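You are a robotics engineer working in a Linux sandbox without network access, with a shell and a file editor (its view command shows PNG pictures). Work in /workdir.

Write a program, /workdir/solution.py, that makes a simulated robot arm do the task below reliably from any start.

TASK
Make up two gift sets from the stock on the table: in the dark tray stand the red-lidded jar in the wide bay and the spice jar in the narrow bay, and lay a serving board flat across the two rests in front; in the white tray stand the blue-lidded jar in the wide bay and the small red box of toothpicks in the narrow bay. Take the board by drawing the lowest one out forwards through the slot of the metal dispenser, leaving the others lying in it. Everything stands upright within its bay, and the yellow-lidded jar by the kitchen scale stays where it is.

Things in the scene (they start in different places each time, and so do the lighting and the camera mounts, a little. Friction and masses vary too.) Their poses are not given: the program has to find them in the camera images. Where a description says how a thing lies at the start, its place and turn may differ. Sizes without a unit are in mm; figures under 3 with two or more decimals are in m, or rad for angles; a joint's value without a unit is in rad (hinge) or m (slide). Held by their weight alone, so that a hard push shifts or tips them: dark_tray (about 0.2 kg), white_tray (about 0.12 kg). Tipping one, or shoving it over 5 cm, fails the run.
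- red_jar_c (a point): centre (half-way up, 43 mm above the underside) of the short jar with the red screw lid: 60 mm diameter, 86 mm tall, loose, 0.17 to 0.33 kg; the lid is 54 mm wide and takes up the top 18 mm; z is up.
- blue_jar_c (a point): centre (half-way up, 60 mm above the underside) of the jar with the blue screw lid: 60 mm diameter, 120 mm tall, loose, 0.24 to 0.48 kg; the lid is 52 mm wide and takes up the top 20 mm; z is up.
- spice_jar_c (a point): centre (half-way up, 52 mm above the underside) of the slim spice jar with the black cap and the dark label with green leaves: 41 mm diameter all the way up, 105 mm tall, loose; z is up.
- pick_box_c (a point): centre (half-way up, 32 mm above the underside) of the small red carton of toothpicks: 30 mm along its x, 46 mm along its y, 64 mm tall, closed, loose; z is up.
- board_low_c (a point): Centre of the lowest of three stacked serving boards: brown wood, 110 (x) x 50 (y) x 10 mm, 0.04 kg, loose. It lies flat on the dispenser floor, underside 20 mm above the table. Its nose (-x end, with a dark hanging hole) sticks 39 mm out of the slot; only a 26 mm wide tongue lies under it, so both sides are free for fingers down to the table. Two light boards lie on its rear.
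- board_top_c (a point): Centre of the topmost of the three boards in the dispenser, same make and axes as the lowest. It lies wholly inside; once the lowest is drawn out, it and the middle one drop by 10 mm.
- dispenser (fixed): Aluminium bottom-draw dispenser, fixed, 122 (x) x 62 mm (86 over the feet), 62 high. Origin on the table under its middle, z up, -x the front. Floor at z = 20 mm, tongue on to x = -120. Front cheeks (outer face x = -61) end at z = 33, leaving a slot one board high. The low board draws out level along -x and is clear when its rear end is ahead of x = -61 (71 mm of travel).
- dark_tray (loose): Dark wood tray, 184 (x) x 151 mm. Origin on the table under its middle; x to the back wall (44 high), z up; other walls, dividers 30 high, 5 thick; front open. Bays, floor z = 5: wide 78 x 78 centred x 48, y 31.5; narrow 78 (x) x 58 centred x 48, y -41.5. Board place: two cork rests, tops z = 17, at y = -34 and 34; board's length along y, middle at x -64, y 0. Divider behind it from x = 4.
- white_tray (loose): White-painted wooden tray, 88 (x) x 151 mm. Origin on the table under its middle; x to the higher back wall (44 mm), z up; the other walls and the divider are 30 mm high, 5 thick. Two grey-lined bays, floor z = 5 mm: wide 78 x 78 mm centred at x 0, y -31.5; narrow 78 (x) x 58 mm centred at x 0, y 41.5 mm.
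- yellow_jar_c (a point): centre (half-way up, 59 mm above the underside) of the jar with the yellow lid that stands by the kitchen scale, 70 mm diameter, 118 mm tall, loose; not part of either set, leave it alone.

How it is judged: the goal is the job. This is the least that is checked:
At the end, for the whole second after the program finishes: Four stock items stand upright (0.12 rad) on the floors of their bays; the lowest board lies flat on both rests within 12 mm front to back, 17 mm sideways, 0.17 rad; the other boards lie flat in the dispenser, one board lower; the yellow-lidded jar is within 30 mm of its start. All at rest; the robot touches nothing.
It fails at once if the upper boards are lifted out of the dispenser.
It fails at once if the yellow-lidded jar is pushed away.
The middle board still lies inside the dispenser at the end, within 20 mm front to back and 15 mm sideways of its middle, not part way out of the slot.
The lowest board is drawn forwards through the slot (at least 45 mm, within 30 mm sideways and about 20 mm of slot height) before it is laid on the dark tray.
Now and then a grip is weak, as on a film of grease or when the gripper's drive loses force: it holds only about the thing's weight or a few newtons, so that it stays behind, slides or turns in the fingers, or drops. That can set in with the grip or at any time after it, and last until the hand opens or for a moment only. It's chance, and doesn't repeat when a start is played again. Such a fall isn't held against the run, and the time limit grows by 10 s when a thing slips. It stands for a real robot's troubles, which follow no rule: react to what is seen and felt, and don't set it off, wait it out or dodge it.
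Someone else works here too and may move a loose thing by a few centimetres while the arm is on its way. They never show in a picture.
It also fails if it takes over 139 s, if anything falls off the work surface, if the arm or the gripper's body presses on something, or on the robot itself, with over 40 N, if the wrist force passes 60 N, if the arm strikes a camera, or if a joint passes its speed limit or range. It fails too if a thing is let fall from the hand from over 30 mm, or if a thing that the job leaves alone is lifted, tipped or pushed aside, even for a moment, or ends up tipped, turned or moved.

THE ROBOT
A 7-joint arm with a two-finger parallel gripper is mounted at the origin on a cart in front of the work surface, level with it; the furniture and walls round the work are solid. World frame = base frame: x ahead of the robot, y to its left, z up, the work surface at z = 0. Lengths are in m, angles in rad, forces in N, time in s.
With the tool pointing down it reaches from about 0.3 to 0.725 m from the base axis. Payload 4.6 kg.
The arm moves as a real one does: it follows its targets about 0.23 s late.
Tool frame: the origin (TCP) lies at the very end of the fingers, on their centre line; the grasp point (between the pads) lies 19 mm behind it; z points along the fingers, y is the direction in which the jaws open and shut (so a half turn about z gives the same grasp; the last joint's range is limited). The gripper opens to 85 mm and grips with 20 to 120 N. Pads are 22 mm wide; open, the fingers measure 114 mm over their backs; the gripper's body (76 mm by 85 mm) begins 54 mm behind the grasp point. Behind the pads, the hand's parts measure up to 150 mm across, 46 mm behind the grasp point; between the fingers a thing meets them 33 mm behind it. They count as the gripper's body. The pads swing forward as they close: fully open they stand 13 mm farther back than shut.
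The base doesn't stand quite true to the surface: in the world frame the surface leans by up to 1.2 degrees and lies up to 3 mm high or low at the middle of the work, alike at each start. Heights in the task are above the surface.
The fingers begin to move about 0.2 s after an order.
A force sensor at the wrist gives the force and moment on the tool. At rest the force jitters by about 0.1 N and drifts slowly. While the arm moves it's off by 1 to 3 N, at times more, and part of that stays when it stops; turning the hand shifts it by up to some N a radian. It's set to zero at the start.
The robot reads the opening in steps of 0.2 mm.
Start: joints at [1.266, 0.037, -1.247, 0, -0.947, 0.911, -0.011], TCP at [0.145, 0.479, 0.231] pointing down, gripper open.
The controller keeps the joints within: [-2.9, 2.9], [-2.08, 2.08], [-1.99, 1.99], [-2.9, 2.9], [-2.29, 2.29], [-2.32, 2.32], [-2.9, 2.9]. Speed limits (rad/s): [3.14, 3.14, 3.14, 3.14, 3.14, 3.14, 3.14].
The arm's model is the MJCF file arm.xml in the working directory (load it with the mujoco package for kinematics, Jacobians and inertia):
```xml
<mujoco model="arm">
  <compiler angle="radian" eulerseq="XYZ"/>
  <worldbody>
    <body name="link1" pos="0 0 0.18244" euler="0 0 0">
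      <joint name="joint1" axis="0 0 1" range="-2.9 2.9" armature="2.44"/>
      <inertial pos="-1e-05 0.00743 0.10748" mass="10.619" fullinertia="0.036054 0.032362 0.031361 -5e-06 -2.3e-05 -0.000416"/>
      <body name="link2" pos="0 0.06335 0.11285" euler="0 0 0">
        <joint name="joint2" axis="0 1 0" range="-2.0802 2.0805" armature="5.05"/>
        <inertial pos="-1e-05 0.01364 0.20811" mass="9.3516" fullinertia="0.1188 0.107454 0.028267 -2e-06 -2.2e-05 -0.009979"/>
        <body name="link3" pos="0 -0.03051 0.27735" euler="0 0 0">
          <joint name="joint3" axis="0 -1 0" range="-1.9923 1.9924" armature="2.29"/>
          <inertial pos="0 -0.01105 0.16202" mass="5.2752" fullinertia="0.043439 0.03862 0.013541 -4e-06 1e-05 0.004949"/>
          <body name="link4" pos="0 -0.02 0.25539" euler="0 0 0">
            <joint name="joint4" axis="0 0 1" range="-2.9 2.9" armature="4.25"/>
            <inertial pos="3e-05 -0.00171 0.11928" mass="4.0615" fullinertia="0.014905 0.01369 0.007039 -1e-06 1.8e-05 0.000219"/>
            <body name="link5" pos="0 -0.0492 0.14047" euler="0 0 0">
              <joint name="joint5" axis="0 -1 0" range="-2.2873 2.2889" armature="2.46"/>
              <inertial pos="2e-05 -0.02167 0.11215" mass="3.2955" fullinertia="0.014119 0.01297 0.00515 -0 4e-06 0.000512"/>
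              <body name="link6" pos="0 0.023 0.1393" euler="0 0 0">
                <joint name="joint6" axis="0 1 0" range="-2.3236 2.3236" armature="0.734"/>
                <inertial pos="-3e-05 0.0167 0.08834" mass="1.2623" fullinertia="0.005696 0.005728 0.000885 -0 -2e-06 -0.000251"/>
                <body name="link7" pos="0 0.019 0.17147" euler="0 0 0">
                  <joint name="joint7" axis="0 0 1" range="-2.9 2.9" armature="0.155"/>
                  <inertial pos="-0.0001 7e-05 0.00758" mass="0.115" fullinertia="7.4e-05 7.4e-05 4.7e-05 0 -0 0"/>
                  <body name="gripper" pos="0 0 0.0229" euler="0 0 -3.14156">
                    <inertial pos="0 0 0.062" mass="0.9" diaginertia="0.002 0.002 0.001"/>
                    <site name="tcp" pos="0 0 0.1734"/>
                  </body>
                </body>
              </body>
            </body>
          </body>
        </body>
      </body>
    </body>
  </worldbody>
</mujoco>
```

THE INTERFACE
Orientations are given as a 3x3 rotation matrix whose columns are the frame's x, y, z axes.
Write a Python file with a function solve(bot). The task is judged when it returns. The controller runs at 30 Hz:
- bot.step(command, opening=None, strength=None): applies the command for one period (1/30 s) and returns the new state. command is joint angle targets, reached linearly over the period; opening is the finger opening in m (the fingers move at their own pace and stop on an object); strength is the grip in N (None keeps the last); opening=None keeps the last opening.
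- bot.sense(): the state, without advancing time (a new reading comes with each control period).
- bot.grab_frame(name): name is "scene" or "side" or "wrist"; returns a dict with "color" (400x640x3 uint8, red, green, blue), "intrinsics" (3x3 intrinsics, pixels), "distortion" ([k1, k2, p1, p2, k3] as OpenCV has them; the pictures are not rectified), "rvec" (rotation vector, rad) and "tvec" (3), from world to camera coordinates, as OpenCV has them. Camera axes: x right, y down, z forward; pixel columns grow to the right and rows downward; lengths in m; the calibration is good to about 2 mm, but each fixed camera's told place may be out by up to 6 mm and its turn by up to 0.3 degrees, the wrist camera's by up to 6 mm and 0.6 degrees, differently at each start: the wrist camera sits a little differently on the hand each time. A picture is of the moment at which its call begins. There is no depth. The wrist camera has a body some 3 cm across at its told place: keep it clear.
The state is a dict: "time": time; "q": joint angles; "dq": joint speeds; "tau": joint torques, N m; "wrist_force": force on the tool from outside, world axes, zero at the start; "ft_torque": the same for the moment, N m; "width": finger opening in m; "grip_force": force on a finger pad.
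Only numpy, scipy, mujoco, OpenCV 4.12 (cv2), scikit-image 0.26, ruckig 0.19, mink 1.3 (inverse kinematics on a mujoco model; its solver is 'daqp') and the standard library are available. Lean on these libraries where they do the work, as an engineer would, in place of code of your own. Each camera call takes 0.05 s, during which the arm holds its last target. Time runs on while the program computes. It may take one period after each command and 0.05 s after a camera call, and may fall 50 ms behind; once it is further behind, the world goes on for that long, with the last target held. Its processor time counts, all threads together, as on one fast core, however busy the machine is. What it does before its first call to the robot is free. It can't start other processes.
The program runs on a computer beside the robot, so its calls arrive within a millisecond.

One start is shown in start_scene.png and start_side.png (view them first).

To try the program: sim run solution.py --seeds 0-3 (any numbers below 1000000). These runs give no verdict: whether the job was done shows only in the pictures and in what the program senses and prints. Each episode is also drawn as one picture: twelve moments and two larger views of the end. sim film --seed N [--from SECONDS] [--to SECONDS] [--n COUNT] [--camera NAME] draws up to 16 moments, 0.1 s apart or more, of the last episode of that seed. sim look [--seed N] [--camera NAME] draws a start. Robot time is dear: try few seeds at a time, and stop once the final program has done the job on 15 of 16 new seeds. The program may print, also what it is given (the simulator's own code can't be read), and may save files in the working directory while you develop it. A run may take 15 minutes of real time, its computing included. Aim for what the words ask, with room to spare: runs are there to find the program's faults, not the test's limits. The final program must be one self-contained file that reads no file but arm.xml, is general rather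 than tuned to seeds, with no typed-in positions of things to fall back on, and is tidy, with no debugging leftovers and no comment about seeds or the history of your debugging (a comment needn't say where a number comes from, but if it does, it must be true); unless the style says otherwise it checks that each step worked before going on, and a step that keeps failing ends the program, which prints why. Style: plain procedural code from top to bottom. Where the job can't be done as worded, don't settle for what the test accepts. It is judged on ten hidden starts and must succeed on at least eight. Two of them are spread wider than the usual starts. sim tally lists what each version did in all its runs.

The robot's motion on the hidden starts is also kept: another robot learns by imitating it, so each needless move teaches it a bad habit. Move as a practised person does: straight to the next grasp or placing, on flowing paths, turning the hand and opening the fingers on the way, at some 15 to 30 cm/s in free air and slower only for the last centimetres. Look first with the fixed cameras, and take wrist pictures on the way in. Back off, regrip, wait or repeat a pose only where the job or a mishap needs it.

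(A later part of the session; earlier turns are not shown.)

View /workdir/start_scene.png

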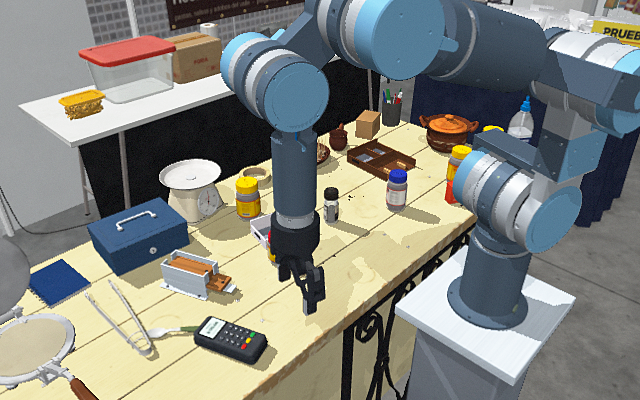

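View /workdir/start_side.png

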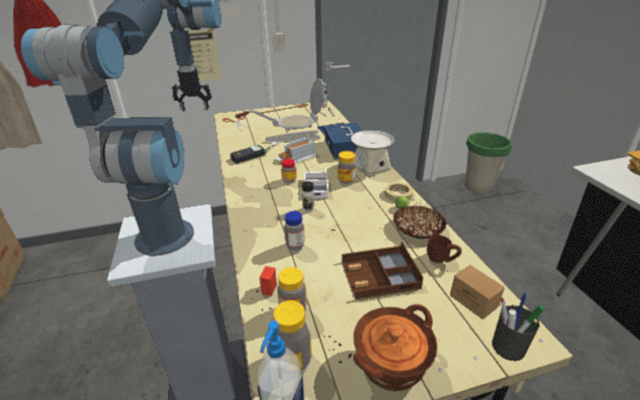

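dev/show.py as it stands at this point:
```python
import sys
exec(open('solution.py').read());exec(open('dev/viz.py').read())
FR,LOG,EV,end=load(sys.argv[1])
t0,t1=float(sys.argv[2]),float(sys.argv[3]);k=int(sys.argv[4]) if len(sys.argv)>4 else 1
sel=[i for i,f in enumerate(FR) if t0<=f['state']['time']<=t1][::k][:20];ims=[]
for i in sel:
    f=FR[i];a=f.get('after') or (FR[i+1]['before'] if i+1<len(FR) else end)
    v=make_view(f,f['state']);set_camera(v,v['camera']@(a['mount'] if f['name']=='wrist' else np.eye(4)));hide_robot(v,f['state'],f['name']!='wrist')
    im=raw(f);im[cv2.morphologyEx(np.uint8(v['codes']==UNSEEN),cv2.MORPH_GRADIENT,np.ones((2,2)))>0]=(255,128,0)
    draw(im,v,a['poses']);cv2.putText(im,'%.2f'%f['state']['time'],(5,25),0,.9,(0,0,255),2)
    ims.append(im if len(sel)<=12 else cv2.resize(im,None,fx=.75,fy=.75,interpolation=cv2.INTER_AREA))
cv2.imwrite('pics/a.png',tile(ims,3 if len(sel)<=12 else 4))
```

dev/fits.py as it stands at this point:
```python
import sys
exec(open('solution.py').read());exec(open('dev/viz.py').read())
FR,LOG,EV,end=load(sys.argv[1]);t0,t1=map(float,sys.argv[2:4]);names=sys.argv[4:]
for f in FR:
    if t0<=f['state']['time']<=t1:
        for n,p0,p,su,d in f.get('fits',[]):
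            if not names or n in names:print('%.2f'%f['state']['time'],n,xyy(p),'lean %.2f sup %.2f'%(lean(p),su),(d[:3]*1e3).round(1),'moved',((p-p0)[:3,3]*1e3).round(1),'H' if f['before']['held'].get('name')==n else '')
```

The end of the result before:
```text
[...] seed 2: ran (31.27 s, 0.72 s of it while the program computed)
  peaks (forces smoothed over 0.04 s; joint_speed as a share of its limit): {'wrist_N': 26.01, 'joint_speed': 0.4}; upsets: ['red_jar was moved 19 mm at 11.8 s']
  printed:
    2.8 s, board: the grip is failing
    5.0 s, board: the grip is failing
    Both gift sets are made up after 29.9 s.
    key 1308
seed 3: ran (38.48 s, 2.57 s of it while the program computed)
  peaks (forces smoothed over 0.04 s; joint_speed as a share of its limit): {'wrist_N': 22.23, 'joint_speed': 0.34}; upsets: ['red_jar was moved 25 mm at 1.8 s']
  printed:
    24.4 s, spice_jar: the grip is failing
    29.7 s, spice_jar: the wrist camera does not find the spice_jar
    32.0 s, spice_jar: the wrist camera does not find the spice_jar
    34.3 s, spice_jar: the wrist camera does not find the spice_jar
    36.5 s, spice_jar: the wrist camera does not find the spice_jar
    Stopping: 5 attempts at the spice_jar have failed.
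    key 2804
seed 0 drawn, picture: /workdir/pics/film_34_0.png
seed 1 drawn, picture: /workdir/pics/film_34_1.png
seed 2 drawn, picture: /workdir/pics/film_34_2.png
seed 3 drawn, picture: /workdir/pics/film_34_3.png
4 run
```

View /workdir/pics/film_34_0.png

```bash
cd /workdir; cat > dev/tr.py <<'E'
import sys
exec(open('solution.py').read());exec(open('dev/viz.py').read())
FR,LOG,EV,end=load(sys.argv[1]);t0,t1=map(float,sys.argv[2:4])
for l in LOG:
    s=l[2]
    if t0<s['time']<t1:print('%.2f'%s['time'],(tool_pose(s['q'])[:3,3]*1e3).round(1),round(l[1]*1e3),round(s['width']*1e3,1),round(s['grip_force'],1),s['wrist_force'].round(1))
E
python dev/tr.py 4706 2.6 3.6;python dev/fits.py 4706 2.6 4.5 board; python dev/tr.py 1308 2.6 3.1;python dev/tr.py 1308 4.7 5.2; python dev/fits.py 1308 2.6 5.5 board; python dev/tr.py 4706 19.3 20.3; python dev/tr.py 2804 24.1 25.2; python dev/show.py 2804 23.5 30
```

View /workdir/pics/a.png

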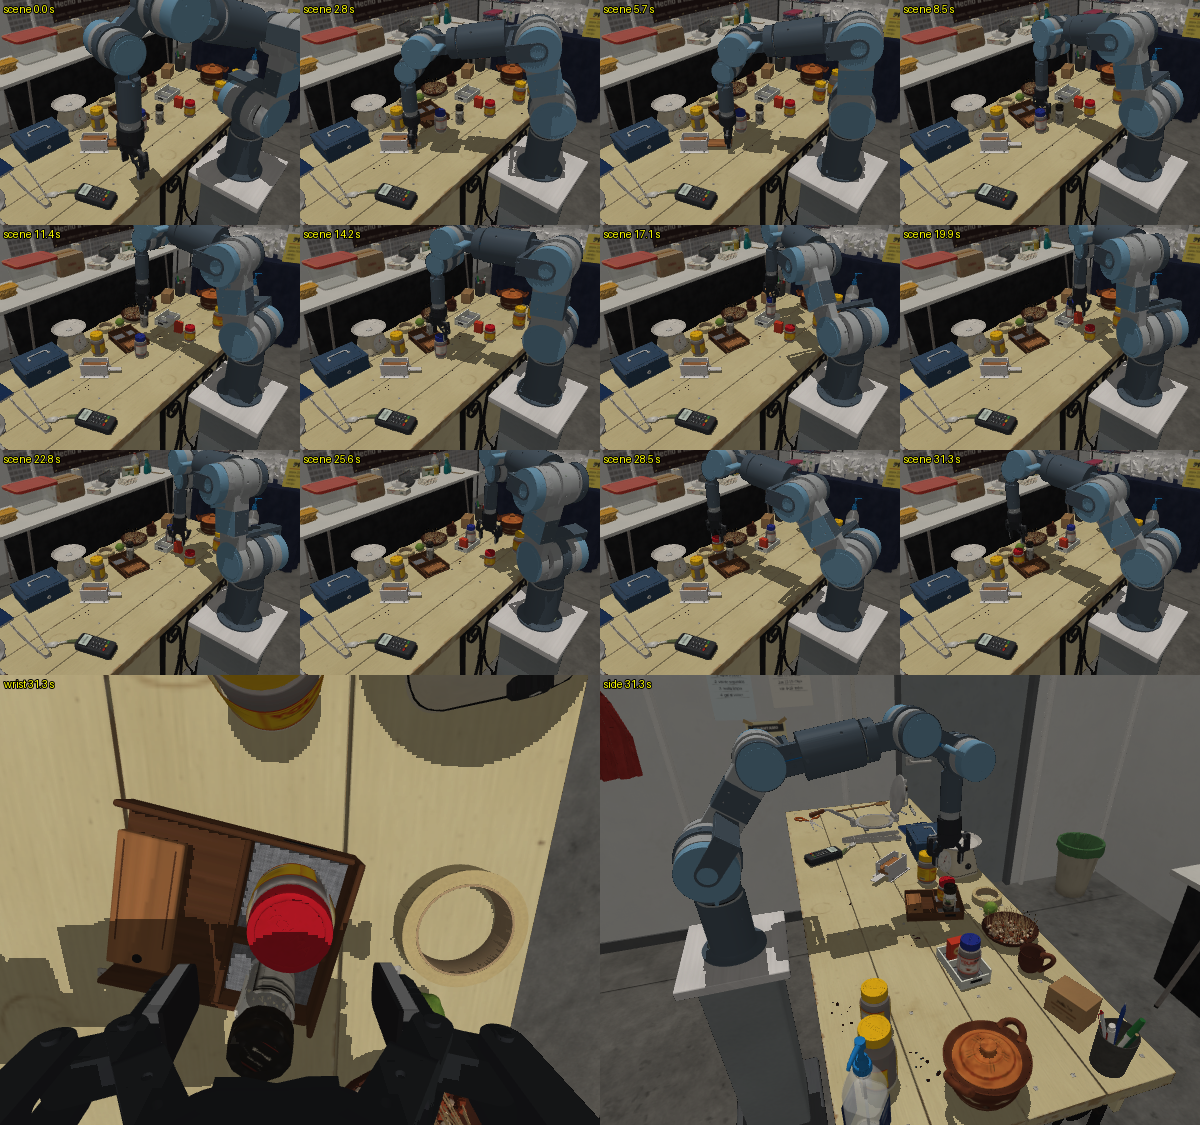

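```text
2.61 [499.6 246.7  12.2] 40 85.0 0.0 [ 2.6 -1.2 -0.4]
2.64 [499.7 246.7  12.1] 40 81.5 0.0 [ 2.5 -1.  -0.5]
3.08 [499.9 246.5  11.5] 40 49.3 29.0 [ 2.3 -0.7  1.5]
3.11 [499.9 246.5  11.5] 40 49.7 12.8 [ 2.9 -0.6 -0.2]
3.14 [499.8 246.5  11.4] 71 49.8 4.7 [ 2.9 -1.  -0.4]
3.17 [499.7 246.4  11.3] 71 50.0 3.6 [ 2.6 -0.9 -0.1]
3.21 [499.6 246.3  11.2] 71 50.0 3.4 [ 2.5 -1.  -0.2]
3.24 [499.5 246.2  11.2] 71 50.0 3.4 [ 2.5 -0.8 -0.1]
3.27 [499.5 246.2  11.2] 71 50.0 3.4 [ 2.6 -0.8 -0.5]
3.31 [499.5 246.1  11.2] 71 50.0 3.3 [ 2.6 -1.  -0.5]
3.34 [499.5 246.1  11.3] 71 53.3 0.0 [ 2.4 -1.2  0.1]
3.38 [499.5 246.1  11.3] 71 58.1 0.0 [ 2.3 -1.3  0. ]
3.41 [499.5 246.1  11.4] 85 63.0 0.0 [ 2.1 -1.3  0. ]
3.44 [499.6 246.1  11.4] 85 67.7 0.0 [ 2.4 -1.1 -0. ]
3.48 [499.6 246.1  11.5] 85 71.0 0.0 [ 2.5 -1.1  0.1]
3.51 [499.6 246.1  11.5] 85 71.3 0.0 [ 2.4 -1.  -0.2]
3.54 [499.5 246.   11.6] 85 71.3 0.0 [ 2.3 -1.2 -0.1]
3.58 [499.5 246.   11.6] 85 71.3 0.0 [ 2.2 -1.1 -0.1]
3.64 board [532.2 272.6  20.   39.2] lean 0.00 sup 1.00 [0.4 0.6 0. ] moved [-0.  -0.3  0. ] 
3.92 board [532.2 272.6  20.   39. ] lean 0.00 sup 0.94 [0.4 0.6 0. ] moved [-0.1  0.2  0. ] 
4.28 board [532.2 272.6  20.   38.9] lean 0.00 sup 0.90 [0.5 0.6 0. ] moved [-0.1 -0.2  0. ] 
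2.66 [404.5 304.9  11.3] 40 49.3 26.6 [-1.2 -1.1  3.7]
2.69 [404.4 304.9  11.3] 40 49.3 27.4 [-0.6 -0.5  1.1]
2.73 [404.4 304.9  11.2] 40 49.3 27.4 [-0.3 -0.9  1.4]
2.76 [404.4 304.9  11.2] 40 49.7 13.4 [-0.5 -0.7 -0.4]
2.79 [404.4 305.   11.3] 40 49.8 4.3 [-0.3 -0.6 -0.5]
2.83 [404.3 305.   11.5] 71 50.0 2.9 [-0.4 -0.7 -0.3]
2.86 [403.6 304.6  11.6] 71 50.0 2.6 [-0.1 -0.  -0.3]
2.89 [402.3 303.9  11.7] 71 50.0 2.5 [-0.5  0.1 -0.4]
2.92 [400.3 302.7  11.8] 71 50.0 2.4 [-0.3  0.4 -0.3]
2.96 [397.8 301.3  11.8] 71 50.0 2.3 [-0.4 -0.5  0. ]
2.99 [395.  299.7  11.8] 71 50.0 2.1 [ 0.3 -0.9  0.1]
3.02 [392.2 298.   11.8] 71 53.5 0.0 [-0.4 -1.2 -0. ]
3.06 [389.5 296.5  11.8] 71 58.1 0.0 [-1.2 -1.2  0.4]
3.09 [387.1 295.1  11.8] 85 63.0 0.0 [-0.5 -0.6 -0.1]
4.71 [404.  304.6  11.5] 40 49.5 24.5 [-5.7 -2.4 25.9]
4.74 [404.  304.7  11.6] 40 49.5 24.2 [-3.1 -1.9 17.6]
4.78 [404.  304.7  11.6] 40 49.5 24.2 [-2.6 -1.8 18.1]
4.81 [404.  304.7  11.6] 40 49.5 25.0 [-2.5 -1.3 10.6]
4.84 [404.  304.7  11.6] 40 49.3 26.2 [0.8 0.7 3.9]
4.88 [403.8 304.5  11.6] 40 49.3 26.4 [1.2 0.1 3.2]
4.91 [403.2 304.   11.6] 40 49.3 28.1 [0.7 0.2 1.8]
4.94 [401.8 303.1  11.6] 40 49.3 28.1 [1.1 0.1 2.1]
4.97 [399.7 301.6  11.5] 40 49.8 9.4 [-0.  -0.3 -1. ]
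5.01 [396.8 299.6  11.5] 72 50.0 3.0 [ 0.1 -0.5 -1. ]
5.04 [393.5 297.3  11.5] 72 50.0 1.8 [-1.4 -0.2 -0.4]
5.08 [390.1 294.8  11.5] 72 50.0 1.3 [-0.3 -0.2 -0.5]
5.11 [386.6 292.2  11.6] 72 50.0 1.1 [-0.5 -0.9 -0.9]
5.14 [383.2 289.6  11.7] 72 50.2 0.8 [-1.3 -0.8  0.1]
5.17 [379.9 287.2  11.7] 72 50.0 0.4 [-1.1 -0.6 -0.4]
3.33 board [440.  325.6  20.1  29.6] lean 0.00 sup 1.00 [0.4 0.5 0. ] moved [-0.9 -0.1 -0. ] 
3.61 board [439.8 325.4  20.1  29.4] lean 0.00 sup 0.85 [0.4 0.6 0. ] moved [ 0.1 -0.5 -0. ] 
3.96 board [440.5 325.1  20.1  29. ] lean 0.00 sup 0.76 [0.5 0.7 0. ] moved [0.3 0.1 0. ] 
3.96 board [370.5 286.6  20.   29. ] lean 0.00 sup 0.31 [20.   0.6  0. ] moved [-0.2  0.4 -0. ] 
3.96 board [381.  292.5  20.   29. ] lean 0.00 sup 0.17 [20.   0.7  0. ] moved [-0.2  0.5 -0. ] 
3.96 board [391.5 298.3  20.   29. ] lean 0.00 sup 0.23 [20.   0.6  0. ] moved [-0.2  0.4 -0. ] 
3.96 board [402.  304.2  20.   29. ] lean 0.00 sup 0.23 [20.   0.7  0. ] moved [-0.3  0.5 -0. ] 
3.96 board [412.5 309.9  20.   29. ] lean 0.00 sup 0.24 [20.   0.7  0. ] moved [-0.2  0.4 -0. ] 
3.96 board [427.9 318.2  20.   29. ] lean 0.00 sup 0.44 [0.9 0.7 0. ] moved [4.7 2.9 0. ] 
3.96 board [440.5 325.1  20.   29. ] lean 0.00 sup 0.70 [0.5 0.7 0. ] moved [6.8 3.9 0. ] 
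3.96 board [440.6 324.9  20.   29. ] lean 0.00 sup 0.79 [0.5 0.7 0. ] moved [-3.6 -2.1  0. ] 
3.96 board [455.3 333.8  20.   29. ] lean 0.00 sup 0.00 [2.3 0.7 0. ] moved [ 0.6  1.  -0. ] 
3.96 board [465.2 338.6  20.   29. ] lean 0.00 sup 0.00 [20.  2.  0.] moved [0. 0. 0.] 
19.32 [ 482.2 -231.6   42.4] 36 47.0 0.0 [-2.3  0.3 -0.4]
19.36 [ 482.3 -231.7   42.5] 36 45.5 26.0 [-4.2  2.  17.3]
19.39 [ 482.3 -231.7   42.5] 36 45.5 25.6 [-4.5  2.5 14.1]
19.43 [ 482.3 -231.7   42.5] 36 45.5 25.6 [-4.5  2.5 14.5]
19.46 [ 482.3 -231.7   42.5] 36 45.5 25.6 [-4.6  2.4 14.8]
19.49 [ 482.3 -231.7   42.5] 36 45.5 25.4 [-3.4  1.3  7.5]
19.52 [ 482.4 -231.8   42.7] 36 45.5 26.7 [-2.2 -0.2 -1.2]
19.56 [ 482.3 -231.8   43.4] 36 45.5 26.8 [-1.8 -0.1 -1.3]
19.59 [ 482.1 -231.7   45.2] 36 45.5 26.8 [-2.2  0.5 -1.7]
19.62 [ 481.8 -231.6   48. ] 36 45.9 10.9 [-2.3  0.6 -1.5]
19.66 [ 481.7 -231.6   51.8] 36 45.9 7.5 [-3.   0.9 -1.4]
19.69 [ 481.9 -231.7   56.6] 36 45.9 6.7 [-2.6 -0.3 -1.9]
19.73 [ 482.3 -232.    62.3] 36 45.9 6.5 [-3.1  0.1 -1. ]
19.76 [ 483.  -232.3   68.6] 36 45.9 6.4 [-2.8 -0.4 -0.8]
19.79 [ 483.8 -232.6   75.4] 36 45.9 6.4 [-2.8  0.1 -0.9]
19.82 [ 484.5 -232.9   82.3] 36 45.9 6.4 [-2.7 -0.4 -1. ]
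19.86 [ 485.  -233.2   89.2] 36 45.9 6.4 [-2.5 -0.7 -0.9]
19.89 [ 485.3 -233.3   95.8] 36 45.9 6.4 [-2.9 -0.6 -0.1]
19.93 [ 485.5 -233.4  102. ] 36 45.9 6.4 [-2.5 -0.4  0.6]
20.01 [ 485.6 -233.3  114.5] 36 45.9 6.4 [-2.4  0.2 -0.4]
20.04 [ 485.5 -233.2  118.1] 36 45.9 6.4 [-2.7 -0.   0.8]
20.07 [ 485.5 -233.2  120.6] 36 45.9 6.4 [-1.9  0.3  0.4]
20.11 [ 485.5 -233.1  121.9] 36 45.9 6.4 [-1.8 -0.4  0.6]
20.14 [ 485.5 -233.   122.1] 36 45.9 6.4 [-2.8  0.  -0.3]
20.18 [ 485.2 -232.8  121.7] 36 45.9 6.4 [-1.9 -0.1  0.9]
20.21 [ 484.9 -232.6  120.2] 36 45.9 6.4 [-2.8  0.1  0.8]
20.24 [ 484.9 -232.6  117.6] 36 45.9 6.4 [-2.8 -0.2  0.6]
20.27 [ 485.  -232.6  113.9] 36 45.9 6.4 [-2.  -0.8  0.4]
24.13 [ 365.3 -218.2   75.3] 31 39.9 27.1 [-2.1  1.4 17.3]
24.17 [ 365.3 -218.2   75.3] 31 39.9 27.1 [-1.9  1.1 17.5]
24.20 [ 365.3 -218.2   75.4] 31 39.9 26.3 [-1.1  0.8  8.9]
24.23 [ 365.4 -218.3   75.6] 31 39.9 26.4 [ 0.   0.1 -1.8]
24.27 [ 365.4 -218.3   76.4] 31 39.9 26.4 [ 0.2  0.3 -2.4]
24.30 [ 365.2 -218.2   78.1] 31 39.9 26.4 [-0.2  0.2 -2.3]
24.33 [ 364.9 -218.1   80.9] 31 39.9 26.4 [-0.1  0.6 -3. ]
24.37 [ 364.9 -218.1   84.8] 31 39.9 26.4 [ 0.  -0.3 -2.5]
24.45 [ 366.  -218.9   98.5] 31 39.9 26.4 [-0.2 -0.9 -1.1]
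24.48 [ 366.9 -219.7  104.6] 31 39.9 26.4 [-1.2  0.4 -1.6]
24.52 [ 368.1 -220.8  111.2] 31 39.9 26.4 [-0.3  0.  -1. ]
24.55 [ 369.4 -222.2  118.1] 31 39.9 26.4 [-0.1  0.5 -1.2]
24.58 [ 370.9 -223.5  124.9] 31 39.9 26.4 [ 0.2 -0.  -0.4]
24.62 [ 372.3 -224.8  131.4] 31 39.9 26.4 [ 0.6  0.1 -0.1]
24.65 [ 373.3 -225.8  137.3] 31 39.9 26.4 [ 1.3 -0.2 -0.4]
24.73 [ 374.5 -227.7  148.7] 31 39.9 26.4 [ 0.2 -0.8 -0.7]
24.77 [ 374.7 -228.2  151.9] 31 39.9 26.4 [ 0.6 -0.4 -0.4]
24.80 [ 374.7 -228.9  154. ] 31 39.9 26.4 [ 0.  -0.1 -0.2]
24.83 [ 374.5 -229.6  154.9] 31 39.9 26.4 [ 0.2 -0.1 -0.3]
24.87 [ 374.1 -230.1  154.6] 31 39.9 26.4 [ 0.1  0.  -0.2]
24.90 [ 373.7 -230.7  153.2] 31 39.9 26.4 [-0.2  0.2 -1. ]
24.93 [ 373.4 -231.3  151.2] 31 39.9 26.4 [ 0.3 -0.2 -0.2]
24.97 [ 373.2 -232.   148.3] 31 39.9 26.4 [-0.3  0.6 -0.2]
25.00 [ 373.2 -232.8  144.5] 31 39.9 26.4 [-0.   0.4 -0. ]
25.08 [ 372.9 -234.1  132.1] 31 39.9 26.4 [-0.1 -0.1 -2.1]
25.12 [ 372.6 -234.2  127.1] 31 39.9 26.4 [ 0.3  0.4 -2. ]
25.15 [ 372.5 -234.2  122.3] 31 39.9 26.4 [ 0.5 -0.2 -1.4]
25.18 [ 372.4 -234.2  117.8] 31 39.9 26.4 [ 1.1 -0.1 -0.9]
```

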